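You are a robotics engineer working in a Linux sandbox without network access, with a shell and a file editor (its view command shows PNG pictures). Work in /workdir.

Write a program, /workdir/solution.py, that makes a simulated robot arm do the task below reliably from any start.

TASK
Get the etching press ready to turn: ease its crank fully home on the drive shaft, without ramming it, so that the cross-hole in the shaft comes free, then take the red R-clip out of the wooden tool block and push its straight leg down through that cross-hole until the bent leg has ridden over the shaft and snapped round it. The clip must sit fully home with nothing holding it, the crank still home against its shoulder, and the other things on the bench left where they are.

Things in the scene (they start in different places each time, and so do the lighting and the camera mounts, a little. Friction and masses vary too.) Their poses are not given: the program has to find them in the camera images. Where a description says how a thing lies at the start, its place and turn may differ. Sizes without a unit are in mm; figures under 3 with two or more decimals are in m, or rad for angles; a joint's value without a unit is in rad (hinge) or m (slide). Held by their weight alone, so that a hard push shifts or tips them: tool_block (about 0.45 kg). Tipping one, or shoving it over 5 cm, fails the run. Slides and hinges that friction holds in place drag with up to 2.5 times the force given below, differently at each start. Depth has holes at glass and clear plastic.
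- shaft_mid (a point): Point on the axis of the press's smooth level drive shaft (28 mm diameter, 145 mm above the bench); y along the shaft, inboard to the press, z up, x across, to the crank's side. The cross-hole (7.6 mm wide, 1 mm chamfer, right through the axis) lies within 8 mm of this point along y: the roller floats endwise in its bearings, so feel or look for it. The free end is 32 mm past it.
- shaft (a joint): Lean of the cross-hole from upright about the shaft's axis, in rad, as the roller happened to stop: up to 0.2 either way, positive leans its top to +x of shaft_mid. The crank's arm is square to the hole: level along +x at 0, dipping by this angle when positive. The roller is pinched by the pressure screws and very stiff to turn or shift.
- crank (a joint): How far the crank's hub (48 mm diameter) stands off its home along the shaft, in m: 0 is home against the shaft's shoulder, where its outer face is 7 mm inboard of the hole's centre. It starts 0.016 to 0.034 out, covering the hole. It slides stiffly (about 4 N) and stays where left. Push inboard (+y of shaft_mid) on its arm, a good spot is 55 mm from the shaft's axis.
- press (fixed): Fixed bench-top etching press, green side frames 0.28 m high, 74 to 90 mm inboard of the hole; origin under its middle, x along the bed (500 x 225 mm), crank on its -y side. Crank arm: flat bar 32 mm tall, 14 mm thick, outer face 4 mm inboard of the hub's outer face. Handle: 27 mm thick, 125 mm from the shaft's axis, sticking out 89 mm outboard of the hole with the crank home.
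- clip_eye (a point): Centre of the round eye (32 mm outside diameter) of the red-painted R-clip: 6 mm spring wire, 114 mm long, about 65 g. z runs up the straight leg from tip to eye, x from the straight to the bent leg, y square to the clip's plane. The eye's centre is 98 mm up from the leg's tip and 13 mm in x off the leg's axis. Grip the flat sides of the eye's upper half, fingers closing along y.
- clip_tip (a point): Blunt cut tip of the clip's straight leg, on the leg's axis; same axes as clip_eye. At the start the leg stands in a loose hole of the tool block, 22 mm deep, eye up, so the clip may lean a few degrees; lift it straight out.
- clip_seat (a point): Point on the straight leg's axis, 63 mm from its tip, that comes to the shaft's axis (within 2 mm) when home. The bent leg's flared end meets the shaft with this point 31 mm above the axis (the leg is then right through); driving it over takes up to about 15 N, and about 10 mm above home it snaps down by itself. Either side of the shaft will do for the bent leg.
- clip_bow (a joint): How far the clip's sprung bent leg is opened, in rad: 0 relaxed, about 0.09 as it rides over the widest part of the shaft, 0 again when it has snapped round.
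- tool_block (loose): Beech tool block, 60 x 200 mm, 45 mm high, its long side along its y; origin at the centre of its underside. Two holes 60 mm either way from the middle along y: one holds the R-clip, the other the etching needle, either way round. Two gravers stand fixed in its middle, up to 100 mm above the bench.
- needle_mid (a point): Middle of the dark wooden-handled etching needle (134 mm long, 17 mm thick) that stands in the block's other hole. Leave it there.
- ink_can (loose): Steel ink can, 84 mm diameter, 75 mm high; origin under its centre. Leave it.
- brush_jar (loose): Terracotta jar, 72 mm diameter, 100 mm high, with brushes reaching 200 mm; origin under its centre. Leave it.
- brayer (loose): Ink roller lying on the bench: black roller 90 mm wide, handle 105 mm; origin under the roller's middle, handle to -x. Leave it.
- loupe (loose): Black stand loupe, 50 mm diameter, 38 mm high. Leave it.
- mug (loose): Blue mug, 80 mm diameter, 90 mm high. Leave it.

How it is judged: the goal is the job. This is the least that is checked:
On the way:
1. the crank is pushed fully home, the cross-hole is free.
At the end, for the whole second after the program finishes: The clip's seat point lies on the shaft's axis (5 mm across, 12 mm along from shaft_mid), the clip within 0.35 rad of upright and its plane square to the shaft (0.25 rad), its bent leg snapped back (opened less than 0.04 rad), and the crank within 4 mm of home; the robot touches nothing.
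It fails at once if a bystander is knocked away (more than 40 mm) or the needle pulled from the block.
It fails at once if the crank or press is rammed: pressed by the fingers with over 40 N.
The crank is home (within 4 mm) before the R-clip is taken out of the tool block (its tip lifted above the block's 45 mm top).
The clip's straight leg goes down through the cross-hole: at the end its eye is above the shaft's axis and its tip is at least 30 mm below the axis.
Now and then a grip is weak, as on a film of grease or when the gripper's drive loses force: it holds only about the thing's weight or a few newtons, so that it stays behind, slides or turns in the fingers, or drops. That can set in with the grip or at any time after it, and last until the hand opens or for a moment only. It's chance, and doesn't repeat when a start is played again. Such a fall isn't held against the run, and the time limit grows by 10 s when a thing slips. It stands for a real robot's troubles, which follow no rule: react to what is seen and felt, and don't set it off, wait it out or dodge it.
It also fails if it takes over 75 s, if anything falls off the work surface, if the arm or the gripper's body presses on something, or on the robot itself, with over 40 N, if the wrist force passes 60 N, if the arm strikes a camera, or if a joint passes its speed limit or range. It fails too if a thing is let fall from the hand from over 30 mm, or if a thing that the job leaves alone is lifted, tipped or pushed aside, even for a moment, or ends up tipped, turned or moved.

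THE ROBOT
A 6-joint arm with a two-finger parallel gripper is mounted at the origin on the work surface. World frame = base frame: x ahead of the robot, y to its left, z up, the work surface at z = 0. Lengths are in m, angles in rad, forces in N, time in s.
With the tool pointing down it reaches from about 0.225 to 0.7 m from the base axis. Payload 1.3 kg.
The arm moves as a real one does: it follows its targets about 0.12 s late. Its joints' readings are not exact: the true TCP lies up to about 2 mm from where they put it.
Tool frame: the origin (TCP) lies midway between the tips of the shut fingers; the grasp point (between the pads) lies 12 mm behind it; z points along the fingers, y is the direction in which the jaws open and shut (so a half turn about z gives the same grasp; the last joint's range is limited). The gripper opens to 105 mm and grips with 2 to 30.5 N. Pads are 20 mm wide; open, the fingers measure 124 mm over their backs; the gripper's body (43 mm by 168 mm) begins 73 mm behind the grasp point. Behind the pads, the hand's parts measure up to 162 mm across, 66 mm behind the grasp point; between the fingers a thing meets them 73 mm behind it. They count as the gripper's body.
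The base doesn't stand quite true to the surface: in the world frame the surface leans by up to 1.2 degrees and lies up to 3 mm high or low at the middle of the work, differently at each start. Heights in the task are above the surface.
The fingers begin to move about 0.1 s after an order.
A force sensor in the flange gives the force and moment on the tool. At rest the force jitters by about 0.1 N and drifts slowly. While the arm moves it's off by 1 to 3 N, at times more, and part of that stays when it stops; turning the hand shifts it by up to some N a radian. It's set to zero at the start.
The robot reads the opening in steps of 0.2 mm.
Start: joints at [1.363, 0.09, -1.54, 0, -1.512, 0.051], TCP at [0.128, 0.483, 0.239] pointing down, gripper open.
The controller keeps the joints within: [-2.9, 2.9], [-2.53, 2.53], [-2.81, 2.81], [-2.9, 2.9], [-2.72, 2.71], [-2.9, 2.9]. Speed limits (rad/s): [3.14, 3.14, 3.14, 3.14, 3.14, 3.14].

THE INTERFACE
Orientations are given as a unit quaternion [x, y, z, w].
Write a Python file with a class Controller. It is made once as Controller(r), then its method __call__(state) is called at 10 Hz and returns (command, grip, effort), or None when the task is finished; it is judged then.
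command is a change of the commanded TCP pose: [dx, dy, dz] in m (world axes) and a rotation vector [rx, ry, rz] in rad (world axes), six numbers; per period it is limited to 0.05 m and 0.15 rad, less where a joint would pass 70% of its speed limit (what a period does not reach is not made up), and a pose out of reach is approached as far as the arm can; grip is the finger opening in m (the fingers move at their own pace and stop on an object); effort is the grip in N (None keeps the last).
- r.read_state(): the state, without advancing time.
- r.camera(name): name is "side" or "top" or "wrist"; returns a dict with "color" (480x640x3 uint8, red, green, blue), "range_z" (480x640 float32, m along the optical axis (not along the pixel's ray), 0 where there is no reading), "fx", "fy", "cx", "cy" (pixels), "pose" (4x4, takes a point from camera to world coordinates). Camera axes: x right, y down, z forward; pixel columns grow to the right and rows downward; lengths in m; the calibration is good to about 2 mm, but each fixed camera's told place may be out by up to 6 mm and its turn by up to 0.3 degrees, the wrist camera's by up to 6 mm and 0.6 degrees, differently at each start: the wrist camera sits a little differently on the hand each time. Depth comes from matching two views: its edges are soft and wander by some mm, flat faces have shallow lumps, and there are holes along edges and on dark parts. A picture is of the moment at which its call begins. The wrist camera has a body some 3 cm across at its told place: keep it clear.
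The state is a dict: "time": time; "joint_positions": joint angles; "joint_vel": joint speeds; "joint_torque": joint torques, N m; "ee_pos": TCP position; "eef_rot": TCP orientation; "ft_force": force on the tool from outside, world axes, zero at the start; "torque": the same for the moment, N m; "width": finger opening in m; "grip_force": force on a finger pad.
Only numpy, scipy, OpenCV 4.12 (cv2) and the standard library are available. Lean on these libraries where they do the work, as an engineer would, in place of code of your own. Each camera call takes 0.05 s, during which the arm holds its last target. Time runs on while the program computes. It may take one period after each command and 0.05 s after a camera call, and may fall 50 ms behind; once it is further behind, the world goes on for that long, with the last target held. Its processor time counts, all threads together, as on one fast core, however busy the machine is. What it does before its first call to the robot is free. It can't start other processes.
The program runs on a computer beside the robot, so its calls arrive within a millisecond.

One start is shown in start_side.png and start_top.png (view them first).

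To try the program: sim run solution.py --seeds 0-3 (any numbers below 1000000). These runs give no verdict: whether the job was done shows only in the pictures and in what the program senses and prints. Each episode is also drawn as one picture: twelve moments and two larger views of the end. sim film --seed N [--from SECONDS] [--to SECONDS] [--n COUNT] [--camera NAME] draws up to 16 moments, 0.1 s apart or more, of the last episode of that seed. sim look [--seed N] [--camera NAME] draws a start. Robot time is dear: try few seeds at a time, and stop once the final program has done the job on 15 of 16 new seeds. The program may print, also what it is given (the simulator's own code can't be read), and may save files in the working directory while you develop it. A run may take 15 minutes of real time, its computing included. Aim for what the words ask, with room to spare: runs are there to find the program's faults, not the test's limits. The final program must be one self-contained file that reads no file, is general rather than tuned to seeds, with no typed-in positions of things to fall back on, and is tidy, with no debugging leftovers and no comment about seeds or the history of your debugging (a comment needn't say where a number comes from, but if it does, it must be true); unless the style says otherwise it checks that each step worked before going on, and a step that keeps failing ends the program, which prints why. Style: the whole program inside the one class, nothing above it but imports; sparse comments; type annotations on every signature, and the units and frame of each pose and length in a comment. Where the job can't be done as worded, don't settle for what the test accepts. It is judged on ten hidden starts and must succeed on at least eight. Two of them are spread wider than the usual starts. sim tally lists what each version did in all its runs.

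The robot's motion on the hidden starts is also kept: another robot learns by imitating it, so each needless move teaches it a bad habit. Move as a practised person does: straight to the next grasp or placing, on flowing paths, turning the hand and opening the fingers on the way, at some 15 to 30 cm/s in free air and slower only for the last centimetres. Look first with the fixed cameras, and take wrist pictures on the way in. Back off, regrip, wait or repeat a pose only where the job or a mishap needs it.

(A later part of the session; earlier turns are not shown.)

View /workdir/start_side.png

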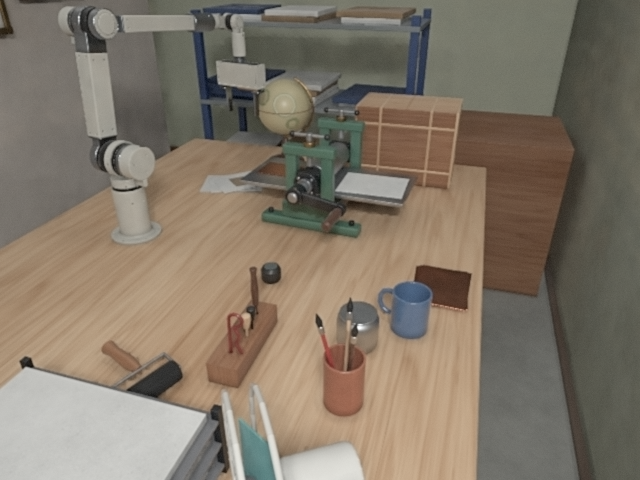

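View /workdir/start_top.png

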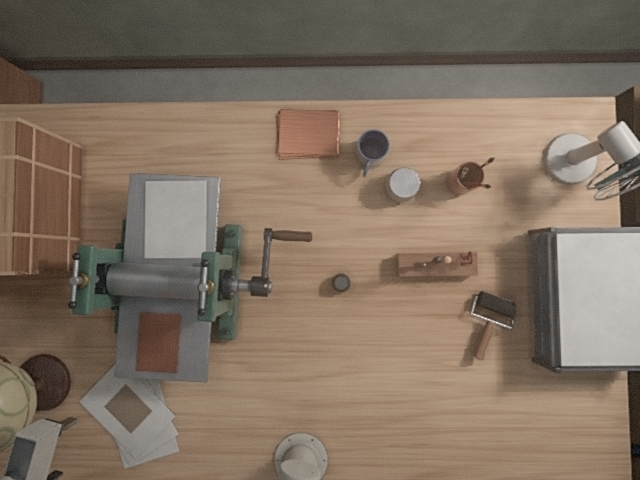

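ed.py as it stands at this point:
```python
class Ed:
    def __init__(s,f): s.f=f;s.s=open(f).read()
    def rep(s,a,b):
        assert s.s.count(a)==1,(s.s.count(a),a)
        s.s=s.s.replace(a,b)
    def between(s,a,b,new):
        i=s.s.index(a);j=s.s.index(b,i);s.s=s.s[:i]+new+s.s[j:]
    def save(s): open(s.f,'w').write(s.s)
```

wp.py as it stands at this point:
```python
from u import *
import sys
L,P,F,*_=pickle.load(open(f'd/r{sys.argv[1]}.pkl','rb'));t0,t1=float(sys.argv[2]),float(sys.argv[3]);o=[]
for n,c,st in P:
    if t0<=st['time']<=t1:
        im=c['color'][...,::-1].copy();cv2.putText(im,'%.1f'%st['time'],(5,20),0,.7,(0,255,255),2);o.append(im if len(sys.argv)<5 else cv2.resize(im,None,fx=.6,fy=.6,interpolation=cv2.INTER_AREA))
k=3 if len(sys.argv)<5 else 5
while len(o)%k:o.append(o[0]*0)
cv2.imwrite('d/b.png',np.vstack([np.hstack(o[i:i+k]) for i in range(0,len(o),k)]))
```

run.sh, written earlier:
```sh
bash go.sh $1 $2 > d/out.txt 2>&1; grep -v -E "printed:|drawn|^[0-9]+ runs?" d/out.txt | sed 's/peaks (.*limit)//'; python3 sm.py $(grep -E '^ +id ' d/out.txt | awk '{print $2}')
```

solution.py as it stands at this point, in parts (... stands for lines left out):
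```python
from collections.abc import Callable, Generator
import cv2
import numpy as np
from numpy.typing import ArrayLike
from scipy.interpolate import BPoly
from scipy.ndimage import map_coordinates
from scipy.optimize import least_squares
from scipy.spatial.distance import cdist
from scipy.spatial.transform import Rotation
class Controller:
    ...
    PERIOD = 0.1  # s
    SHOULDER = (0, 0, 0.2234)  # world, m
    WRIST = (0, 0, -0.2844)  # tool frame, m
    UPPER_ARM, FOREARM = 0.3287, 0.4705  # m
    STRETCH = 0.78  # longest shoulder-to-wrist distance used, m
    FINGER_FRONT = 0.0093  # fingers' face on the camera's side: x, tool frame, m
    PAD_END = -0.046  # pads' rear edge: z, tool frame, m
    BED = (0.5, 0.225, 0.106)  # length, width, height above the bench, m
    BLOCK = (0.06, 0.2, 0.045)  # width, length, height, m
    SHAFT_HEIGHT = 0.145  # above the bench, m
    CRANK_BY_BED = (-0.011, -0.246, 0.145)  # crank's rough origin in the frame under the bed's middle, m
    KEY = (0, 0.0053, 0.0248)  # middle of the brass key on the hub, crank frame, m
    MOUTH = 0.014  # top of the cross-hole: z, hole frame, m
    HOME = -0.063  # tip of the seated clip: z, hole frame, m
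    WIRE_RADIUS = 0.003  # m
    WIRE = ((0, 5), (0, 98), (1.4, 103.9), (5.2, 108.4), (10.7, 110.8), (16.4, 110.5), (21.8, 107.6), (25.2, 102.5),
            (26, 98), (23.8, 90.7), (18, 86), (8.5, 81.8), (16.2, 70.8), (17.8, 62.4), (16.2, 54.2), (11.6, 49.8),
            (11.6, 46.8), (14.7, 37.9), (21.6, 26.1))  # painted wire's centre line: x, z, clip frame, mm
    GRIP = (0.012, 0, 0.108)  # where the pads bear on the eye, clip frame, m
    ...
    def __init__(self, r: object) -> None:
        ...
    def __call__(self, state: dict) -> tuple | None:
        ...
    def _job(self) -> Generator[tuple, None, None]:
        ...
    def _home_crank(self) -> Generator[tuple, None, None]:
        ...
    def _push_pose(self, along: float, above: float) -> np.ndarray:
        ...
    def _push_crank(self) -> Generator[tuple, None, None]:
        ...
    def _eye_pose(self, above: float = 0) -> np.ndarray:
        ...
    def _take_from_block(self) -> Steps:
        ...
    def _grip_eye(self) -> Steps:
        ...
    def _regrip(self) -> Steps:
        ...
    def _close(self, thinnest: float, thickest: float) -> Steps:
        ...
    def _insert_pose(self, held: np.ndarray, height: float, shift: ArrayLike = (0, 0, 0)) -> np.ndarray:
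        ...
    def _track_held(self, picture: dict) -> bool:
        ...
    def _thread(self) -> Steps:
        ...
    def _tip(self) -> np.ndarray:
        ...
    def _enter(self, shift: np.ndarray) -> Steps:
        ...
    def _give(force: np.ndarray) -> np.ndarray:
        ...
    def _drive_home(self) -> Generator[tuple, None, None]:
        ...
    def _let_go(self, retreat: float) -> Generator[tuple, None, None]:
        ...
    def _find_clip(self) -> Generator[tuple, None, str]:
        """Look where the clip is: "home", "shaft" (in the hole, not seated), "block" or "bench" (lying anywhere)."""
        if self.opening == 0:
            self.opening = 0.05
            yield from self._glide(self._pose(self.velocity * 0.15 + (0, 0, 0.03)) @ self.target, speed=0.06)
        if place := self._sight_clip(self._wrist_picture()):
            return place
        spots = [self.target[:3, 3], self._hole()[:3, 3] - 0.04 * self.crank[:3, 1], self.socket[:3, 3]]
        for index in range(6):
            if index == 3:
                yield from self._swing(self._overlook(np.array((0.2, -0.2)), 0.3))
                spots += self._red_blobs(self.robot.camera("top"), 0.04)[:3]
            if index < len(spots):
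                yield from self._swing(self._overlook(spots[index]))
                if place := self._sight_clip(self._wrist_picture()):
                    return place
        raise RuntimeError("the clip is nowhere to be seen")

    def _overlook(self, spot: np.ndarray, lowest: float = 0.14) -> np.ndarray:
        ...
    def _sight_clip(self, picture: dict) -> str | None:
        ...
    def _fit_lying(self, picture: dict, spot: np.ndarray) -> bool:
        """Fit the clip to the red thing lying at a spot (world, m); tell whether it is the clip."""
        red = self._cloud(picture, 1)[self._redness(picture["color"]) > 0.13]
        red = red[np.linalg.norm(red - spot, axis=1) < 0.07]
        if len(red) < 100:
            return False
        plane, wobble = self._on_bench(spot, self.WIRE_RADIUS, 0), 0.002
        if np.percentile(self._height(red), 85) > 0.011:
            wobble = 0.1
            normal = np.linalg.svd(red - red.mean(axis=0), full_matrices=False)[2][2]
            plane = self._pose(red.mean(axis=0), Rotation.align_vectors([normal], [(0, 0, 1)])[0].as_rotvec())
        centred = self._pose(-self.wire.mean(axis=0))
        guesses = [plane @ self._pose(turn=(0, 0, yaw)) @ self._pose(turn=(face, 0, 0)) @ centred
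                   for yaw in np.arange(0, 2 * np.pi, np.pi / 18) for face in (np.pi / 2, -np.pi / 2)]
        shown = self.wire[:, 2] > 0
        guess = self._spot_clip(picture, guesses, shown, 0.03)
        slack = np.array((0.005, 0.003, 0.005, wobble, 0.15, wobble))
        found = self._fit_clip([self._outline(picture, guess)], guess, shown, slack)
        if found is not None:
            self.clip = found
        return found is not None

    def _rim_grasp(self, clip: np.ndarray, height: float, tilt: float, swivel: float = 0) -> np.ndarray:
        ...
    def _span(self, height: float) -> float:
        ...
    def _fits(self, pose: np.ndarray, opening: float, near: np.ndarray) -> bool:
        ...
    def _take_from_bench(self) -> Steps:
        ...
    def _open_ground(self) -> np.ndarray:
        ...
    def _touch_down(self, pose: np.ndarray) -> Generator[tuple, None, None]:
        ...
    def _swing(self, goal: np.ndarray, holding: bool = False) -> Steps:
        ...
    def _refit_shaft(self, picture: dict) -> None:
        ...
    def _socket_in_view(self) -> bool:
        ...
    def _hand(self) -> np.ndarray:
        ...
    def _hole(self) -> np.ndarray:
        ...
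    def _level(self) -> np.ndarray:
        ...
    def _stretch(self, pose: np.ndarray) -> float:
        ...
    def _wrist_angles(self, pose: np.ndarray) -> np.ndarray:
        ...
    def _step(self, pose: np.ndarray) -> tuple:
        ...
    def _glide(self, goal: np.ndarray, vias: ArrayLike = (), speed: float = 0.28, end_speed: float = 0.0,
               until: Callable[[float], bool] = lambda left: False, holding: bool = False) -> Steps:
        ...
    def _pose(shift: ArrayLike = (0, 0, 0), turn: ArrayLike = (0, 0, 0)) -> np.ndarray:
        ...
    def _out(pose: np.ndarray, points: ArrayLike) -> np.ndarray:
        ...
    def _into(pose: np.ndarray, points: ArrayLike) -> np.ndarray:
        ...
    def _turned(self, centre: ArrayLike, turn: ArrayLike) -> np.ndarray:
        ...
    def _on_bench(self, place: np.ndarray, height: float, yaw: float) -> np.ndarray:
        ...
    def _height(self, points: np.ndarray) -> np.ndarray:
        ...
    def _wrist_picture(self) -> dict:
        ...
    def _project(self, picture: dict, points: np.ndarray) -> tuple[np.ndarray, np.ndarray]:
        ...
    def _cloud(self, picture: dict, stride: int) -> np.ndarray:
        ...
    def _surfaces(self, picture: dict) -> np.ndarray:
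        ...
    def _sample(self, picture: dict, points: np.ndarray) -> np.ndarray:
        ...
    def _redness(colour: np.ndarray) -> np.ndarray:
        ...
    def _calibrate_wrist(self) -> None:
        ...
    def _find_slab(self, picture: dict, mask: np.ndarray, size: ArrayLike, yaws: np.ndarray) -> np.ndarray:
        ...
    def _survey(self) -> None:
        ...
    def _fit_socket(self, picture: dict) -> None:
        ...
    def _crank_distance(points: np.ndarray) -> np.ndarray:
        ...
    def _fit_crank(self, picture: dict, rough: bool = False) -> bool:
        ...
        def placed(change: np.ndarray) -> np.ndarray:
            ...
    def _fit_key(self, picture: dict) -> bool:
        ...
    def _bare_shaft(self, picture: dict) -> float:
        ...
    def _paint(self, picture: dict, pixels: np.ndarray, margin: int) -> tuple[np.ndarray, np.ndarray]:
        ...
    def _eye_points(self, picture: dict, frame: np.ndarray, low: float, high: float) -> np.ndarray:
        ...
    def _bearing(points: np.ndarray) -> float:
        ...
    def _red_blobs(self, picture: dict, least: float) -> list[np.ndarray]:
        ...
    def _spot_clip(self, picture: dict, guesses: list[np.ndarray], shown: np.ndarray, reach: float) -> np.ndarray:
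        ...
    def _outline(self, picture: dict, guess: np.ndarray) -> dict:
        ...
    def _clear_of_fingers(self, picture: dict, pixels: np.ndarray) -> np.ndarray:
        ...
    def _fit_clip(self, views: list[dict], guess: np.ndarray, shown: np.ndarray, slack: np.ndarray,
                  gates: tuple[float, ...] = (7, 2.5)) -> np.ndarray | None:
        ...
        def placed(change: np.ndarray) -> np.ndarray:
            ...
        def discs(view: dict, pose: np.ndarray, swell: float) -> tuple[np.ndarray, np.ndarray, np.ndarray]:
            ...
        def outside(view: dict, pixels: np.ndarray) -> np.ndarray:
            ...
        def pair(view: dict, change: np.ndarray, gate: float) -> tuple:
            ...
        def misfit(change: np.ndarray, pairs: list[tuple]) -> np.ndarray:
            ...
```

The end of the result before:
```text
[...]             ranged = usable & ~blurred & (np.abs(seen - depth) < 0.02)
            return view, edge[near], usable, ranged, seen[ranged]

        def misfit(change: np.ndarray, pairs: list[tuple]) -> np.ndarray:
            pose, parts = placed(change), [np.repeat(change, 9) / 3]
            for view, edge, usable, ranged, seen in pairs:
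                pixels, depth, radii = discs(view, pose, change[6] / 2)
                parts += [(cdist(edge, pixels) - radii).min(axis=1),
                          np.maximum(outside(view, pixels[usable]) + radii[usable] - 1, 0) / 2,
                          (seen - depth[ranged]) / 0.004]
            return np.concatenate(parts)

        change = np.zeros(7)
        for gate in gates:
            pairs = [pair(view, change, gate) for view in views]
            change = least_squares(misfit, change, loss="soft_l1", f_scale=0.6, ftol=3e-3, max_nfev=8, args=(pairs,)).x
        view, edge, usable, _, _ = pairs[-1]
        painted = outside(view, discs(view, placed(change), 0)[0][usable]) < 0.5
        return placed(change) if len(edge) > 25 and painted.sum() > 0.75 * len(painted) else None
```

```bash
cd /workdir && awk 'length>125{print FILENAME":"FNR": "length": "$0}' top.py perc.py; python3 - <<'E'
import ast,re
src=open('solution.py').read()
t=ast.parse(src)
for n in ast.walk(t):
    if isinstance(n,ast.FunctionDef):
        if n.returns is None or any(a.annotation is None and a.arg!='self' for a in n.args.args): print('unannotated',n.name)
        if len(re.findall(r'\b'+n.name+r'\b',src))<2 and not n.name.startswith('__'): print('unused',n.name)
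        st={x.id for x in ast.walk(n) if isinstance(x,ast.Name) and isinstance(x.ctx,ast.Store)}
        ld={x.id for x in ast.walk(n) if isinstance(x,ast.Name) and isinstance(x.ctx,ast.Load)}
        if st-ld-{'_'}: print(n.name,st-ld-{'_'})
for c in set(re.findall(r'^    ([A-Z_]{3,})\b',src,re.M)):
    if 'self.'+c not in src: print('const',c)
E
cat run.sh wrap.py
```

```text
top.py:131: 126:         yield from self._glide(self._push_pose(-0.007, 0), [self._push_pose(-0.03, 0.005)[:3, 3]], speed=0.2, end_speed=0.035)
top.py:176: 133:         yield from self._glide(self._eye_pose(0.025), [self._eye_pose(0.08)[:3, 3]], end_speed=0.08, until=lambda left: left < 0.012)
top.py:251: 127:         vias = [(*self.target[:2, 3], 0.41 if past_needle else 0.35), self._insert_pose(self.held, 0.07, (0, -0.06, 0))[:3, 3]]
top.py:253: 130:             if not (yield from self._glide(above, vias, speed, end_speed=0.03, until=lambda left: left < distance, holding=True)):
top.py:360: 135:         return self._on_bench(place, self.clutter[near, 2].max(initial=lowest - 0.04) + 0.04, heading) @ self._pose(turn=(np.pi, 0, 0))
top.py:440: 153:         grasps += [(height, tilt, swivel) for tilt in (0, 0.3, -0.3, 0.55, -0.55, 0.8, -0.8) for height in (0.062, 0.098, 0.01) for swivel in (0, np.pi)]
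top.py:501: 140:             between = self._on_bench(middle, middle[2], np.arctan2(middle[1], middle[0]) - np.mean(twists)) @ self._pose(turn=(np.pi, 0, 0))
top.py:552: 130:         forearm = Rotation.from_euler("ZY", (np.arctan2(y, x), np.arctan2(np.hypot(x, y), z) + np.arccos(np.clip(cosine, -1, 1))))
perc.py:56: 129:         rays = np.dstack([(column - picture["cx"]) / picture["fx"], (row - picture["cy"]) / picture["fy"], np.ones(depth.shape)])
perc.py:252: 129:         count, labels, stats, _ = cv2.connectedComponentsWithStats(cv2.dilate((paint > least).astype(np.uint8), np.ones((3, 3))))
_red_blobs {'count'}
bash go.sh $1 $2 > d/out.txt 2>&1; grep -v -E "printed:|drawn|^[0-9]+ runs?" d/out.txt | sed 's/peaks (.*limit)//'; python3 sm.py $(grep -E '^ +id ' d/out.txt | awk '{print $2}')

import pickle as _pk, time as _tm
_Base = Controller
class Controller(_Base):
    def __init__(s, r):
        s.L=[];s.P=[];s.F=[];s.id=None
        class R:
            def read_state(_): return r.read_state()
            def camera(_, n):
                c=r.camera(n)
                if n=='top' and s.id is None: s.id=int(abs(c['pose'][0,3])*1e5)
                s.P.append((n,dict(c),s.state));return c
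        super().__init__(R())
    def phase(s):
        g=s.steps;o=[]
        while g is not None and getattr(g,'gi_frame',None) is not None: o.append(g.gi_code.co_name[1:]);g=g.gi_yieldfrom
        return '/'.join(o[1:])
    def _fit_clip(s,views,guess,shown,slack,*a,**k):
        T=super()._fit_clip(views,guess,shown,slack,*a,**k);v=views[-1]
        s.F.append((s.state['time'],{k:v[k] for k in('color','pose','fx','fy','cx','cy','edge','hand')},guess,T,s._hole()));return T
    def _sight_clip(s,p):
        o=super()._sight_clip(p)
        if o in('home','shaft'): print(o,'seat mm',round(1e3*s._into(s._hole(),s._out(s.clip,(0,0,.063)))[2],1))
        return o
    def hook(s,st,o): return o
    def __call__(s, st):
        try: o=super().__call__(st)
        except Exception:
            import traceback;print(traceback.format_exc());o=None
        o=s.hook(st,o)
        s.L.append(dict(st=st,ph=s.phase(),target=s.target.copy(),hole=s._hole(),held=s.held.copy(),lean=s.lean,gap=s.frame_gap,clip=s.clip.copy(),op=s.opening))
        if o is None or st['time']>72:
            s.robot.camera('top');print('id',s.id);_pk.dump((s.L,s.P[:6]+s.P[6:][-16:],s.F[-24:],s.wire,s.bench,s.mount,s.told_mount),open(f'/workdir/d/r{s.id}.pkl','wb'))
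        return o
```

```bash
cd /workdir && python3 - <<'E'
from ed import Ed
t=Ed('top.py')
t.rep("""        yield from self._glide(self._push_pose(-0.007, 0), [self._push_pose(-0.03, 0.005)[:3, 3]], speed=0.2, end_speed=0.035)
""","""        vias = [self._push_pose(-0.03, 0.005)[:3, 3]]
        yield from self._glide(self._push_pose(-0.007, 0), vias, speed=0.2, end_speed=0.035)
""")
t.rep("""        yield from self._glide(self._eye_pose(0.025), [self._eye_pose(0.08)[:3, 3]], end_speed=0.08, until=lambda left: left < 0.012)
""","""        vias = [self._eye_pose(0.08)[:3, 3]]
        yield from self._glide(self._eye_pose(0.025), vias, end_speed=0.08, until=lambda left: left < 0.012)
""")
t.rep("""        vias = [(*self.target[:2, 3], 0.41 if past_needle else 0.35), self._insert_pose(self.held, 0.07, (0, -0.06, 0))[:3, 3]]
""","""        vias = [(*self.target[:2, 3], 0.41 if past_needle else 0.35),
                self._insert_pose(self.held, 0.07, (0, -0.06, 0))[:3, 3]]
""")
t.rep("""            if not (yield from self._glide(above, vias, speed, end_speed=0.03, until=lambda left: left < distance, holding=True)):
""","""            carry = self._glide(above, vias, speed, end_speed=0.03, until=lambda left: left < distance, holding=True)
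            if not (yield from carry):
""")
t.rep("""        return self._on_bench(place, self.clutter[near, 2].max(initial=lowest - 0.04) + 0.04, heading) @ self._pose(turn=(np.pi, 0, 0))
""","""        height = max(lowest, self.clutter[near, 2].max(initial=0) + 0.04)
        return self._on_bench(place, height, heading) @ self._pose(turn=(np.pi, 0, 0))
""")
t.rep("""        grasps += [(height, tilt, swivel) for tilt in (0, 0.3, -0.3, 0.55, -0.55, 0.8, -0.8) for height in (0.062, 0.098, 0.01) for swivel in (0, np.pi)]
""","""        grasps += [(height, tilt, swivel) for tilt in (0, 0.3, -0.3, 0.55, -0.55, 0.8, -0.8)
                   for height in (0.062, 0.098, 0.01) for swivel in (0, np.pi)]
""")
t.rep("""            between = self._on_bench(middle, middle[2], np.arctan2(middle[1], middle[0]) - np.mean(twists)) @ self._pose(turn=(np.pi, 0, 0))
""","""            heading = np.arctan2(middle[1], middle[0]) - np.mean(twists)
            between = self._on_bench(middle, middle[2], heading) @ self._pose(turn=(np.pi, 0, 0))
""")
t.rep("""        forearm = Rotation.from_euler("ZY", (np.arctan2(y, x), np.arctan2(np.hypot(x, y), z) + np.arccos(np.clip(cosine, -1, 1))))
""","""        pitch = np.arctan2(np.hypot(x, y), z) + np.arccos(np.clip(cosine, -1, 1))
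        forearm = Rotation.from_euler("ZY", (np.arctan2(y, x), pitch))
""")
t.rep("""                yield from self._swing(self._overlook(np.array((0.2, -0.2)), 0.3))
""","""                yield from self._swing(self._overlook(np.array((0.2, -0.2)), 0.3))  # out of the top camera's way
""")
t.save()
p=Ed('perc.py')
p.rep("""        rays = np.dstack([(column - picture["cx"]) / picture["fx"], (row - picture["cy"]) / picture["fy"], np.ones(depth.shape)])
        return self._out(picture["pose"], rays * depth[..., None])
""","""        x, y = (column - picture["cx"]) / picture["fx"], (row - picture["cy"]) / picture["fy"]
        return self._out(picture["pose"], np.dstack([x * depth, y * depth, depth]))
""")
p.rep("""        count, labels, stats, _ = cv2.connectedComponentsWithStats(cv2.dilate((paint > least).astype(np.uint8), np.ones((3, 3))))
""","""        mask = cv2.dilate((paint > least).astype(np.uint8), np.ones((3, 3)))
        _, labels, stats, _ = cv2.connectedComponentsWithStats(mask)
""")
p.save()
E
cat top.py perc.py > solution.py; bash run.sh 22-25
```

```text
seed 22: ran (16.15 s, 0.25 s of it while the program computed)
  : {'wrist_N': 18.63, 'joint_speed': 0.3}
    home seat mm -0.4
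    Crank home and clip seated after 14.8 s
    id 51060
seed 23: ran (15.02 s, 0.22 s of it while the program computed)
  : {'wrist_N': 17.55, 'joint_speed': 0.29}
    home seat mm -0.5
    Crank home and clip seated after 13.6 s
    id 50978
seed 24: ran (15.47 s, 0.27 s of it while the program computed)
  : {'wrist_N': 22.82, 'joint_speed': 0.34}
    home seat mm -0.5
    Crank home and clip seated after 14.1 s
    id 50230
seed 25: ran (15.52 s, 0.23 s of it while the program computed)
  : {'wrist_N': 19.75, 'joint_speed': 0.31}
    home seat mm -0.7
    Crank home and clip seated after 14.1 s
    id 52306
51060 lean 0.19 gap 80 r 0.50  crank [ 5.5 13.   7.9] enter [0.7 0.5 0.7] _home [ 3.8  4.4 12.4] grip 30.0 fails 0 / 6
50978 lean -0.04 gap 75 r 0.58  crank [ 3.6 14.   5.3] enter [0.8 0.7 0.8] _home [ 4.3  3.6 14. ] grip 30.0 fails 0 / 6
50230 lean 0.13 gap 73 r 0.43  crank [ 3.  14.3  9.5] enter [0.9 0.5 0.7] _home [ 2.8  4.8 13.2] grip 30.0 fails 0 / 7
52306 lean 0.18 gap 85 r 0.51  crank [ 5.1 14.9  7.9] enter [1.5 0.9 0.9] _home [ 4.9  0.9 12.7] grip 30.0 fails 0 / 6
```

```bash
cd /workdir && bash run.sh 26 weak2.py; bash run.sh 27-28 drop.py; cat drop.py weak2.py
```

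```text
seed 26: ran (20.17 s, 0.22 s of it while the program computed)
  : {'wrist_N': 17.21, 'joint_speed': 0.38}
    staged low effort
    shaft seat mm 28.9
    14.7 s: the clip is not seated but at the shaft; taking it again
    home seat mm -0.7
    Crank home and clip seated after 18.8 s
    id 53674
53674 lean 0.02 gap 74 r 0.64  crank [ 4.4 13.8  4.8] enter [0.5 0.9 1. ] _home [ 4.3  4.2 14.7] grip 2.0 fails 0 / 7
seed 27: ran (27.91 s, 0.41 s of it while the program computed)
  : {'wrist_N': 17.13, 'joint_speed': 0.49}
    staged drop at 10.1583
    11.4 s: the clip is not seated but at the bench; taking it again
    home seat mm -2.8
    Crank home and clip seated after 26.5 s
    id 49068
seed 28: ran (14.41 s, 0.41 s of it while the program computed)
  : {'wrist_N': 16.66, 'joint_speed': 0.34}
    staged drop at 9.3583
    10.7 s: the clip is not seated but at the bench; taking it again
    Stopped at 12.9 s: the clip lies where the fingers cannot get at it
    id 51376
49068 lean 0.18 gap 70 r 0.57  crank [ 2.  14.9  2.5] enter [0.6 0.9 1. ] _home [ 3.9  0.9 15.3] grip 0.0 fails 0 / 12
51376 lean 0.12 gap 74 r 0.64  crank [ 4.4 13.2  5.6] grip 0.0 fails 1 / 5
    def hook(s,st,o):
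        if not hasattr(s,'n'): s.n=0;s.k=0
        if o is not None and s.phase()=='thread/glide' or 0<s.n<99:
            s.n+=1
            when=[2,5,9,13,1,16][s.id%6]
            if when<=s.n<when+2 and o is not None:
                if s.n==when: print('staged drop at',st['time'])
                return o[0],.02,o[2]
            if s.n>=when+2: s.n=99
        return o
    def _refit_shaft(s,p):
        super()._refit_shaft(p)
        if False: s.crank=s.crank@s._pose(((.0055,0,0),(0,.0055,0))[s.id%3-1]);print('staged hole error',s.id%3)
    def hook(s,st,o):
        if not hasattr(s,'n'): s.n=0
        ph=s.phase()
        if s.n==0 and ph=='thread/enter': s.n=1;print('staged low effort')
        if s.n==1 and ph.startswith('let_go'): s.n=2
        return (o[0],o[1],2.) if s.n==1 and o else o
```

```bash
cd /workdir && ls -t pics | head -3; python3 wp.py 51376 10 14
```

View /workdir/d/b.png

```text
film_55_28.png
film_55_27.png
film_53_26.png
```

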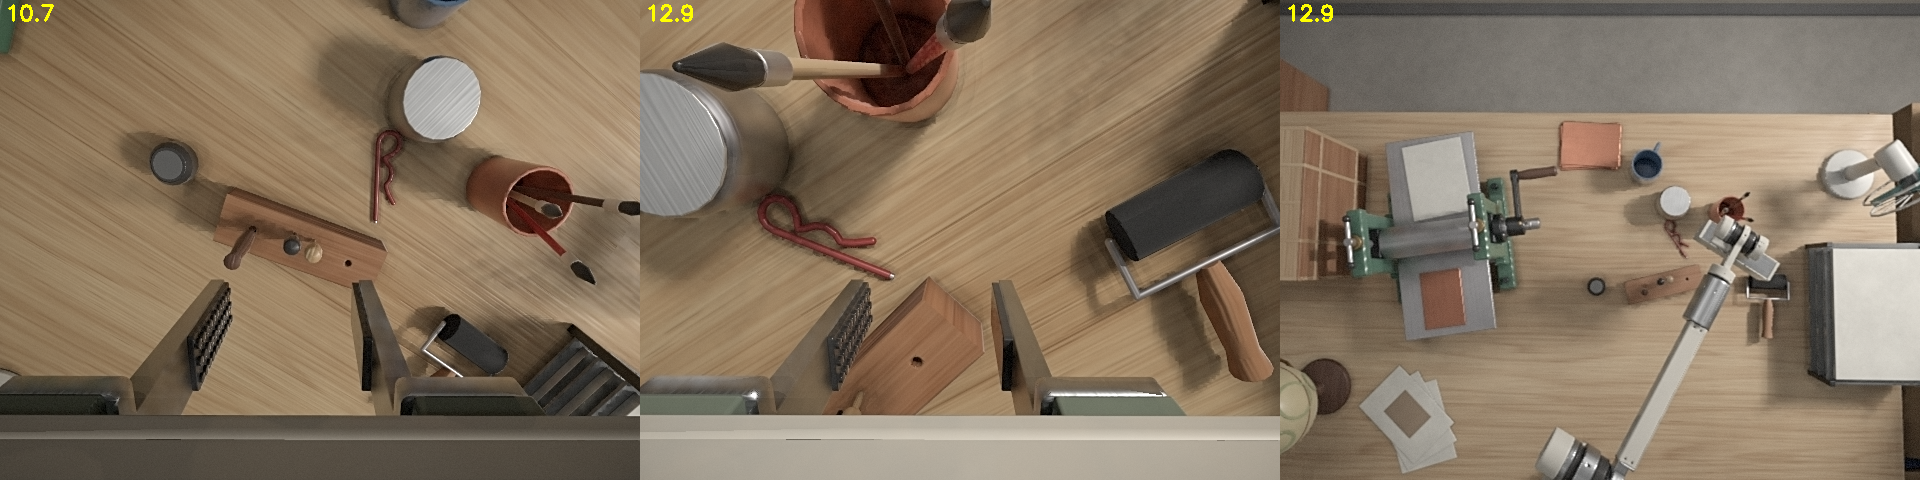

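```bash
cd /workdir && cat > chk28.py <<'E'
import pickle,numpy as np
from scipy.spatial.distance import cdist
from solution import Controller
L,P,F,wire,bench,mount,told=pickle.load(open('d/r51376.pkl','rb'))
class R:
    def camera(s,n): return dict([p for p in P if p[0]==n][0][1])
c=Controller(R()); c.state=L[0]['st']; c._survey(); c.bench=bench;c.mount=mount;c.told_mount=told
c.clip=L[-1]['clip'];c.state=L[-1]['st']
pic=dict([p for p in P if p[0]=='wrist'][-1][1]); pic['hand']=pic['pose']@np.linalg.inv(told);pic['pose']=pic['hand']@mount
middle=c._out(c.clip,c.wire.mean(0));print(middle)
near=c._surfaces(pic)[::2];near=near[np.linalg.norm(near-middle,axis=1)<.3]
local=c._into(c.clip,near);near=near[(local[:,1]*np.sign(c.clip[2,1])>.003)&(cdist(local,c.wire[::3]).min(1)>.009)]
for g in [(h,t,s) for t in (0,.3,-.3,.55,-.55,.8,-.8) for h in(.062,.098,.01,.03) for s in (0,np.pi)]:
    pose=c._rim_grasp(c.clip,*g);op=c._span(g[0])+.018
    x,y,z=c._into(pose,near).T
    f=(np.abs(x)<.013)&(np.abs(y)<op/2+.011-.1*z)&(z<.003)
    lift=np.outer(c.clutter[:,:2]@c.bench[:2]+c.bench[2],(0,0,1))
    A=c._into(pose,np.vstack([near,c.clutter+lift]));x,y,z=A.T
    b=(np.abs(x)<.032)&(np.abs(y)<.094)&(z<-.07)
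    w=(x>-.05)&(x<.096)&(np.abs(y)<np.where(x>.05,.035,.05))&(z<-.118)
    print(np.round(g,3),round(c._stretch(pose),3),c._wrist_angles(pose).round(2),f.sum(),b.sum(),w.sum(),A[b].mean(0).round(3) if b.any() else '')
E
python3 chk28.py
```

```text
[ 0.65771196 -0.40712935  0.07880792]
[0.062 0.    0.   ] 0.638 [-1.82  1.28  2.35] 386 2664 1560 [-0.003 -0.024 -0.327]
[0.062 0.    3.142] 0.638 [-1.82  1.28 -0.79] 386 2664 3713 [ 0.003  0.024 -0.327]
[0.098 0.    0.   ] 0.65 [-1.83  1.3   2.38] 216 2364 3854 [ 0.016 -0.04  -0.174]
[0.098 0.    3.142] 0.65 [-1.83  1.3  -0.76] 216 2364 3986 [-0.016  0.04  -0.174]
[0.01 0.   0.  ] 0.621 [-1.81  1.27  2.3 ] 17 413 779 [ 0.008 -0.04  -0.658]
[0.01  0.    3.142] 0.621 [-1.81  1.27 -0.85] 17 413 893 [-0.008  0.04  -0.658]
[0.03 0.   0.  ] 0.633 [-1.81  1.27  2.31] 57 895 1445 [-0.012  0.028 -0.729]
[0.03  0.    3.142] 0.633 [-1.81  1.27 -0.84] 57 895 1708 [ 0.012 -0.028 -0.729]
[0.062 0.3   0.   ] 0.661 [-2.05  1.52  2.45] 640 3989 3593 [-0.003 -0.023 -0.197]
[0.062 0.3   3.142] 0.661 [-2.05  1.52 -0.69] 640 3989 4127 [ 0.003  0.023 -0.197]
[0.098 0.3   0.   ] 0.677 [-2.05  1.54  2.47] 1669 5516 3463 [-0.003  0.01  -0.175]
[0.098 0.3   3.142] 0.677 [-2.05  1.54 -0.67] 1669 5516 3191 [ 0.003 -0.01  -0.175]
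[0.01 0.3  0.  ] 0.639 [-2.05  1.5   2.42] 21 1312 600 [-0.024 -0.062 -0.158]
[0.01  0.3   3.142] 0.639 [-2.05  1.5  -0.72] 21 1312 2418 [ 0.024  0.062 -0.158]
[0.03 0.3  0.  ] 0.654 [-2.05  1.51  2.42] 581 1810 1856 [-0.009 -0.05  -0.147]
[0.03  0.3   3.142] 0.654 [-2.05  1.51 -0.72] 581 1810 3952 [ 0.009  0.05  -0.147]
[ 0.062 -0.3    0.   ] 0.63 [-1.54  1.07  2.14] 78 261 639 [-0.02  -0.049 -0.475]
[ 0.062 -0.3    3.142] 0.63 [-1.54  1.07 -1.  ] 78 261 785 [ 0.02   0.049 -0.475]
[ 0.098 -0.3    0.   ] 0.638 [-1.56  1.07  2.19] 637 2143 1184 [-0.006 -0.047 -0.19 ]
[ 0.098 -0.3    3.142] 0.638 [-1.56  1.07 -0.95] 637 2143 2030 [ 0.006  0.047 -0.19 ]
[ 0.01 -0.3   0.  ] 0.619 [-1.51  1.07  2.06] 14 0 6 
[ 0.01  -0.3    3.142] 0.619 [-1.51  1.07 -1.08] 14 0 71 
[ 0.03 -0.3   0.  ] 0.629 [-1.51  1.07  2.08] 78 19 51 [-0.028 -0.037 -0.644]
[ 0.03  -0.3    3.142] 0.629 [-1.51  1.07 -1.06] 78 19 349 [ 0.028  0.037 -0.644]
[0.062 0.55  0.   ] 0.695 [-2.23  1.71  2.48] 834 3413 3871 [-0.002  0.009 -0.163]
[0.062 0.55  3.142] 0.695 [-2.23  1.71 -0.66] 834 3413 3274 [ 0.002 -0.009 -0.163]
[0.098 0.55  0.   ] 0.714 [-2.23  1.72  2.48] 1004 2982 2584 [ 0.004  0.018 -0.111]
[0.098 0.55  3.142] 0.714 [-2.23  1.72 -0.66] 1004 2982 1358 [-0.004 -0.018 -0.111]
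[0.01 0.55 0.  ] 0.669 [-2.24  1.7   2.47] 994 4317 3195 [ 0.    -0.028 -0.219]
[0.01  0.55  3.142] 0.669 [-2.24  1.7  -0.67] 994 4317 4493 [-0.     0.028 -0.219]
[0.03 0.55 0.  ] 0.685 [-2.23  1.7   2.46] 1279 4243 4132 [ 0.006 -0.01  -0.203]
[0.03  0.55  3.142] 0.685 [-2.23  1.7  -0.68] 1279 4243 4796 [-0.006  0.01  -0.203]
[ 0.062 -0.55   0.   ] 0.638 [-1.22  0.96  1.85] 121 0 0 
[ 0.062 -0.55   3.142] 0.638 [-1.22  0.96 -1.29] 121 0 130 
[ 0.098 -0.55   0.   ] 0.642 [-1.25  0.94  1.91] 54 372 526 [-0.024 -0.055 -0.113]
[ 0.098 -0.55   3.142] 0.642 [-1.25  0.94 -1.23] 54 372 673 [ 0.024  0.055 -0.113]
[ 0.01 -0.55  0.  ] 0.632 [-1.17  0.98  1.77] 4 0 0 
[ 0.01  -0.55   3.142] 0.632 [-1.17  0.98 -1.38] 4 0 0 
[ 0.03 -0.55  0.  ] 0.64 [-1.18  0.98  1.79] 49 0 0 
[ 0.03  -0.55   3.142] 0.64 [-1.18  0.98 -1.35] 49 0 0 
[0.062 0.8   0.   ] 0.737 [-2.43  1.86  2.45] 738 2840 2554 [ 0.001  0.016 -0.124]
[0.062 0.8   3.142] 0.737 [-2.43  1.86 -0.69] 738 2840 1606 [-0.001 -0.016 -0.124]
[0.098 0.8   0.   ] 0.757 [-2.43  1.84  2.44] 461 1591 909 [ 0.016  0.017 -0.089]
[0.098 0.8   3.142] 0.757 [-2.43  1.84 -0.7 ] 461 1591 140 [-0.016 -0.017 -0.089]
[0.01 0.8  0.  ] 0.707 [-2.44  1.86  2.46] 641 2996 4009 [-0.001 -0.003 -0.179]
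[0.01  0.8   3.142] 0.707 [-2.44  1.86 -0.68] 641 2996 3698 [ 0.001  0.003 -0.179]
[0.03 0.8  0.  ] 0.724 [-2.43  1.85  2.44] 798 2865 4012 [-0.002  0.01  -0.159]
[0.03  0.8   3.142] 0.724 [-2.43  1.85 -0.7 ] 798 2865 2907 [ 0.002 -0.01  -0.159]
[ 0.062 -0.8    0.   ] 0.659 [-0.84  0.94  1.51] 125 0 0 
[ 0.062 -0.8    3.142] 0.659 [-0.84  0.94 -1.63] 125 0 0 
[ 0.098 -0.8    0.   ] 0.661 [-0.87  0.91  1.56] 153 76 0 [ 0.016 -0.013 -0.076]
[ 0.098 -0.8    3.142] 0.661 [-0.87  0.91 -1.58] 153 76 189 [-0.016  0.013 -0.076]
[ 0.01 -0.8   0.  ] 0.658 [-0.8   0.99  1.44] 4 0 0 
[ 0.01  -0.8    3.142] 0.658 [-0.8   0.99 -1.71] 4 0 0 
[ 0.03 -0.8   0.  ] 0.665 [-0.81  0.98  1.46] 21 0 0 
[ 0.03  -0.8    3.142] 0.665 [-0.81  0.98 -1.68] 21 0 0
```

```bash
cd /workdir && cat > chk28b.py <<'E'
import pickle,numpy as np,cv2,sys,glob
from scipy.ndimage import map_coordinates
from solution import Controller
L,P,F,wire,bench,mount,told=pickle.load(open('d/r51376.pkl','rb'))
c=Controller(None); c.bench=bench;c.mount=mount;c.told_mount=told
ims=[]
for n,p,st in P:
    if n!='wrist' or st['time']<10.5: continue
    pic=dict(p); pic['hand']=pic['pose']@np.linalg.inv(told);pic['pose']=pic['hand']@mount;c.state=st
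    im=pic['color'][...,::-1].copy()
    for b in c._red_blobs(pic,.07)[:4]:
        ok=c._fit_lying(pic,b);print(st['time'],b.round(3),ok)
        if ok:
            px,d=c._project(pic,c._out(c.clip,c.wire))
            for q in px: cv2.circle(im,tuple(int(v) for v in q),1,(0,255,0),-1)
    ims.append(im)
cv2.imwrite('d/a.png',np.hstack(ims))
E
python3 chk28b.py; ls d/*.pkl | wc -l
```

View /workdir/d/a.png

```text
10.6583 [ 0.676 -0.401  0.085] True
10.6583 [ 0.614 -0.258  0.005] True
12.9167 [ 0.61  -0.259  0.005] True
12.9167 [ 0.674 -0.382  0.011] False
40
```

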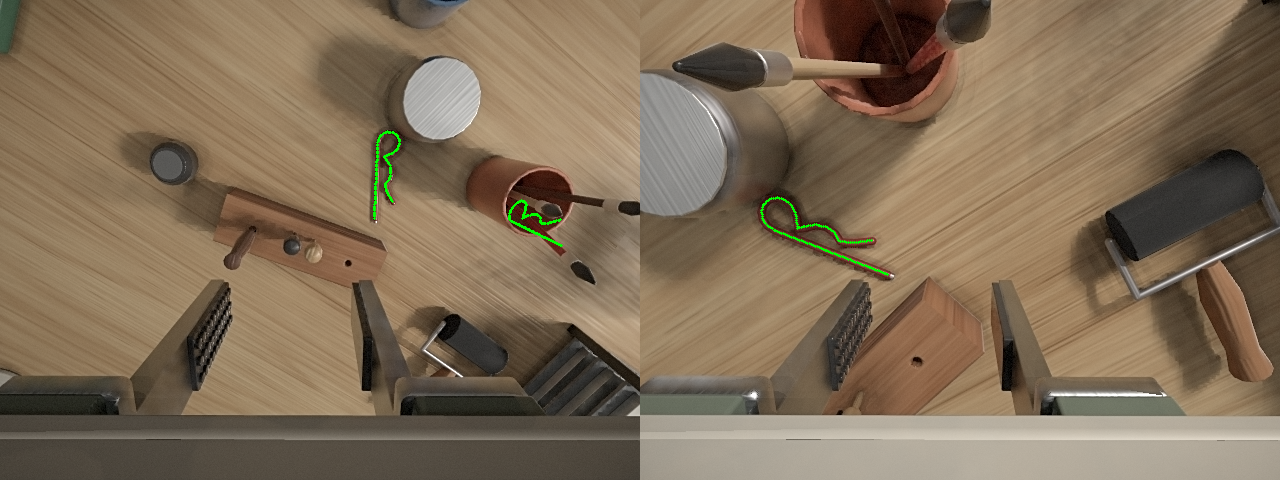

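```bash
cd /workdir && cat > chkall.py <<'E'
import pickle,numpy as np,cv2,sys,glob
from scipy.spatial.distance import cdist
from solution import Controller
for f in sorted(glob.glob('d/r*.pkl')):
    try: L,P,F,wire,bench,mount,told=pickle.load(open(f,'rb'))
    except Exception as e: continue
    c=Controller(None); c.bench=bench;c.mount=mount;c.told_mount=told
    for n,p,st in P:
        if n!='wrist' or st['width']<.02: continue
        pic=dict(p); pic['hand']=pic['pose']@np.linalg.inv(told);pic['pose']=pic['hand']@mount;c.state=st
        for b in c._red_blobs(pic,.07)[:4]:
            if c._fit_lying(pic,b):
                px,d=c._project(pic,c._out(c.clip,c.wire))
                red=np.argwhere(c._redness(pic['color'])>.13)[:,::-1]
                g=cdist(red,px[::2]).min(1)*d.mean()/pic['fx']
                print(f,round(st['time'],1),b.round(3),round(float(c._height(b)),3),round((g<.005).sum()/(g<.015).sum(),2))
E
python3 chkall.py
```

```text
d/r49068.pkl 11.4 [ 0.43  -0.311 -0.   ] 0.002 1.0
d/r49068.pkl 13.1 [ 0.427 -0.309  0.   ] 0.002 1.0
d/r49068.pkl 16.6 [ 0.433 -0.304  0.001] 0.003 1.0
d/r49068.pkl 18.8 [ 0.464 -0.28   0.051] 0.053 0.99
d/r49307.pkl 11.4 [ 0.45   0.088 -0.   ] 0.004 1.0
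d/r49307.pkl 12.6 [ 0.451  0.087 -0.001] 0.004 1.0
d/r49307.pkl 21.6 [ 0.529 -0.043  0.001] 0.004 0.98
d/r49307.pkl 21.6 [ 0.529 -0.044  0.001] 0.005 0.98
d/r49307.pkl 24.3 [ 0.515 -0.033 -0.   ] 0.004 1.0
d/r49307.pkl 26.5 [ 0.477 -0.007  0.041] 0.045 1.0
d/r49525.pkl 7.2 [ 0.565 -0.417  0.086] 0.091 1.0
d/r49889.pkl 17.9 [0.328 0.062 0.004] 0.005 1.0
d/r49889.pkl 20.0 [0.334 0.047 0.003] 0.003 1.0
d/r49889.pkl 22.7 [0.335 0.043 0.003] 0.004 1.0
d/r49889.pkl 24.9 [0.341 0.041 0.064] 0.065 0.89
d/r49889.pkl 24.9 [0.326 0.034 0.064] 0.065 0.89
d/r49889.pkl 31.6 [0.315 0.035 0.003] 0.004 1.0
d/r49889.pkl 31.6 [0.316 0.034 0.003] 0.004 1.0
d/r49889.pkl 34.0 [0.318 0.022 0.001] 0.003 1.0
d/r49889.pkl 36.2 [ 0.316 -0.017  0.048] 0.05 1.0
d/r49905.pkl 11.8 [ 0.702 -0.013  0.002] 0.002 1.0
d/r49905.pkl 13.2 [ 0.702 -0.013  0.003] 0.003 1.0
d/r49905.pkl 24.3 [ 0.567 -0.041  0.003] 0.005 0.99
d/r49905.pkl 24.3 [ 0.567 -0.041  0.003] 0.005 0.99
d/r49905.pkl 26.6 [ 0.557 -0.034  0.003] 0.005 1.0
d/r49905.pkl 26.6 [ 0.797 -0.008  0.006] 0.005 0.81
d/r49905.pkl 28.8 [ 0.517 -0.01   0.045] 0.048 0.99
d/r49905.pkl 28.8 [ 0.797 -0.007  0.006] 0.005 0.78
d/r50230.pkl 6.6 [ 0.477 -0.278  0.086] 0.094 1.0
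d/r50644.pkl 6.5 [ 0.6   -0.272  0.087] 0.093 1.0
d/r50978.pkl 13.6 [ 0.79  -0.027  0.005] 0.002 0.79
d/r51060.pkl 7.5 [ 0.645 -0.24   0.089] 0.092 0.6
d/r51327.pkl 11.1 [0.671 0.072 0.003] 0.003 1.0
d/r51327.pkl 12.2 [0.67  0.072 0.003] 0.003 1.0
d/r51376.pkl 10.7 [ 0.676 -0.401  0.085] 0.084 0.71
d/r51376.pkl 10.7 [ 0.614 -0.258  0.005] 0.004 1.0
d/r51376.pkl 12.9 [ 0.61  -0.259  0.005] 0.004 1.0
d/r51523.pkl 7.3 [ 0.388 -0.361  0.084] 0.092 1.0
d/r51523.pkl 10.6 [ 0.3   -0.192 -0.005] 0.002 1.0
d/r51523.pkl 12.4 [ 0.299 -0.196 -0.002] 0.005 1.0
d/r51523.pkl 15.6 [ 0.299 -0.182 -0.001] 0.006 1.0
d/r51523.pkl 18.0 [ 0.306 -0.147  0.045] 0.052 1.0
d/r51551.pkl 10.2 [ 0.376  0.066 -0.001] 0.003 1.0
d/r51551.pkl 11.6 [ 0.375  0.059 -0.   ] 0.004 1.0
d/r51551.pkl 15.3 [0.374 0.048 0.001] 0.005 1.0
d/r51551.pkl 17.7 [0.379 0.011 0.048] 0.052 1.0
d/r52348.pkl 7.7 [ 0.647 -0.435  0.092] 0.091 0.45
d/r52348.pkl 10.2 [ 0.669 -0.435  0.078] 0.078 0.6
d/r52348.pkl 10.2 [ 0.499 -0.34   0.092] 0.09 1.0
d/r52348.pkl 10.6 [ 0.498 -0.339  0.093] 0.091 1.0
d/r52846.pkl 6.4 [ 0.532 -0.257  0.092] 0.096 0.99
d/r53676.pkl 7.8 [ 0.458 -0.433  0.092] 0.091 1.0
d/r53676.pkl 11.0 [ 0.577 -0.401  0.003] 0.004 0.99
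d/r53676.pkl 12.6 [ 0.577 -0.399  0.003] 0.004 1.0
d/r53676.pkl 16.6 [ 0.573 -0.398  0.004] 0.005 0.97
d/r53676.pkl 19.0 [ 0.571 -0.399  0.068] 0.069 0.62
d/r53676.pkl 23.5 [ 0.357 -0.292  0.005] 0.004 1.0
d/r53676.pkl 23.5 [ 0.357 -0.292  0.005] 0.004 1.0
d/r53676.pkl 25.6 [ 0.358 -0.278  0.005] 0.004 1.0
d/r53676.pkl 28.5 [ 0.34  -0.279  0.005] 0.004 1.0
d/r53676.pkl 28.5 [ 0.34  -0.279  0.005] 0.004 1.0
d/r53676.pkl 29.9 [ 0.341 -0.277  0.005] 0.004 1.0
d/r53676.pkl 32.0 [ 0.348 -0.227  0.045] 0.044 0.96
d/r54511.pkl 11.7 [ 0.657 -0.087  0.002] 0.004 1.0
d/r54511.pkl 13.6 [ 0.655 -0.085  0.002] 0.004 1.0
d/r54511.pkl 15.2 [ 0.647 -0.083  0.004] 0.006 0.99
d/r54511.pkl 17.7 [ 0.631 -0.09   0.059] 0.061 0.65
d/r54511.pkl 17.7 [ 0.625 -0.073  0.059] 0.061 0.65
d/r54511.pkl 22.8 [ 0.439 -0.207  0.005] 0.006 1.0
d/r54511.pkl 22.8 [ 0.439 -0.207  0.005] 0.006 1.0
d/r54511.pkl 24.3 [ 0.44  -0.202  0.005] 0.006 1.0
d/r54511.pkl 26.6 [ 0.437 -0.16   0.052] 0.053 1.0
d/r55020.pkl 11.0 [ 0.585 -0.148 -0.001] 0.001 1.0
d/r55020.pkl 12.5 [ 0.585 -0.148  0.001] 0.003 1.0
d/r55020.pkl 16.1 [ 0.588 -0.145  0.002] 0.004 1.0
d/r55020.pkl 18.2 [ 0.607 -0.118  0.057] 0.059 0.99
d/r55026.pkl 10.8 [ 0.654 -0.198  0.004] 0.004 1.0
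d/r55026.pkl 12.4 [ 0.653 -0.196  0.004] 0.005 1.0
d/r55026.pkl 16.4 [ 0.643 -0.198  0.006] 0.007 0.99
d/r55026.pkl 18.9 [ 0.621 -0.202  0.069] 0.069 0.99
d/r55026.pkl 18.9 [ 0.633 -0.213  0.068] 0.068 0.99
d/r55026.pkl 23.5 [ 0.399 -0.216  0.01 ] 0.006 1.0
d/r55026.pkl 23.5 [ 0.398 -0.216  0.01 ] 0.006 1.0
d/r55026.pkl 25.7 [ 0.4  -0.2   0.01] 0.007 1.0
d/r55026.pkl 28.0 [ 0.399 -0.156  0.055] 0.052 0.98
d/r55112.pkl 6.3 [ 0.446 -0.148  0.093] 0.088 1.0
```

```bash
cd /workdir && python3 - <<'E'
from ed import Ed
t=Ed('top.py')
t.rep("""        red = self._cloud(picture, 1)[self._redness(picture["color"]) > 0.13]
        red = red[np.linalg""","""        painted = self._redness(picture["color"]) > 0.13
        red = self._cloud(picture, 1)[painted]
        red = red[np.linalg""")
t.rep("""        found = self._fit_clip([self._outline(picture, guess)], guess, shown, slack)
        if found is not None:
            self.clip = found
        return found is not None
""","""        if (found := self._fit_clip([self._outline(picture, guess)], guess, shown, slack)) is None:
            return False
        pixels, depth = self._project(picture, self._out(found, self.wire[::2]))
        off_wire = cdist(np.argwhere(painted)[:, ::-1], pixels).min(axis=1) * depth.mean() / picture["fx"]  # m
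        if np.sum(off_wire < 0.005) < 0.87 * np.sum(off_wire < 0.015):  # a broad red thing, not a wire
            return False
        self.clip = found
        return True
""")
t.save()
E
cat top.py perc.py > solution.py; python3 chk28b.py; bash run.sh 28-30 drop.py
```

```text
10.6583 [ 0.676 -0.401  0.085] False
10.6583 [ 0.614 -0.258  0.005] True
12.9167 [ 0.61  -0.259  0.005] True
12.9167 [ 0.674 -0.382  0.011] False
seed 28: ran (41.62 s, 0.92 s of it while the program computed)
  : {'wrist_N': 16.66, 'joint_speed': 0.49}
    staged drop at 9.3583
    10.7 s: the clip is not seated but at the bench; taking it again
    26.3 s: the clip is not seated but at the bench; taking it again
    home seat mm -2.5
    Crank home and clip seated after 40.2 s
    id 51376
seed 29: ran (13.68 s, 0.43 s of it while the program computed)
  : {'wrist_N': 20.42, 'joint_speed': 0.3}
    staged drop at 9.875
    11.1 s: the clip is not seated but at the bench; taking it again
    Stopped at 12.2 s: the clip lies where the fingers cannot get at it
    id 53097
seed 30: ran (13.66 s, 0.46 s of it while the program computed)
  : {'wrist_N': 19.98, 'joint_speed': 0.3}
    staged drop at 9.775
    10.8 s: the clip is not seated but at the bench; taking it again
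    Stopped at 12.2 s: the clip lies where the fingers cannot get at it
    id 49161
51376 lean 0.12 gap 68 r 0.64  crank [ 4.4 13.2  5.6] enter [0.5 1.  0.5] _home [ 3.9  0.8 12.9] grip 0.0 fails 0 / 18
53097 lean 0.02 gap 69 r 0.63  crank [ 6.1 14.6  8. ] grip 0.0 fails 1 / 8
49161 lean 0.14 gap 72 r 0.52  crank [ 7.  14.   7.3] grip 0.0 fails 0 / 6
```

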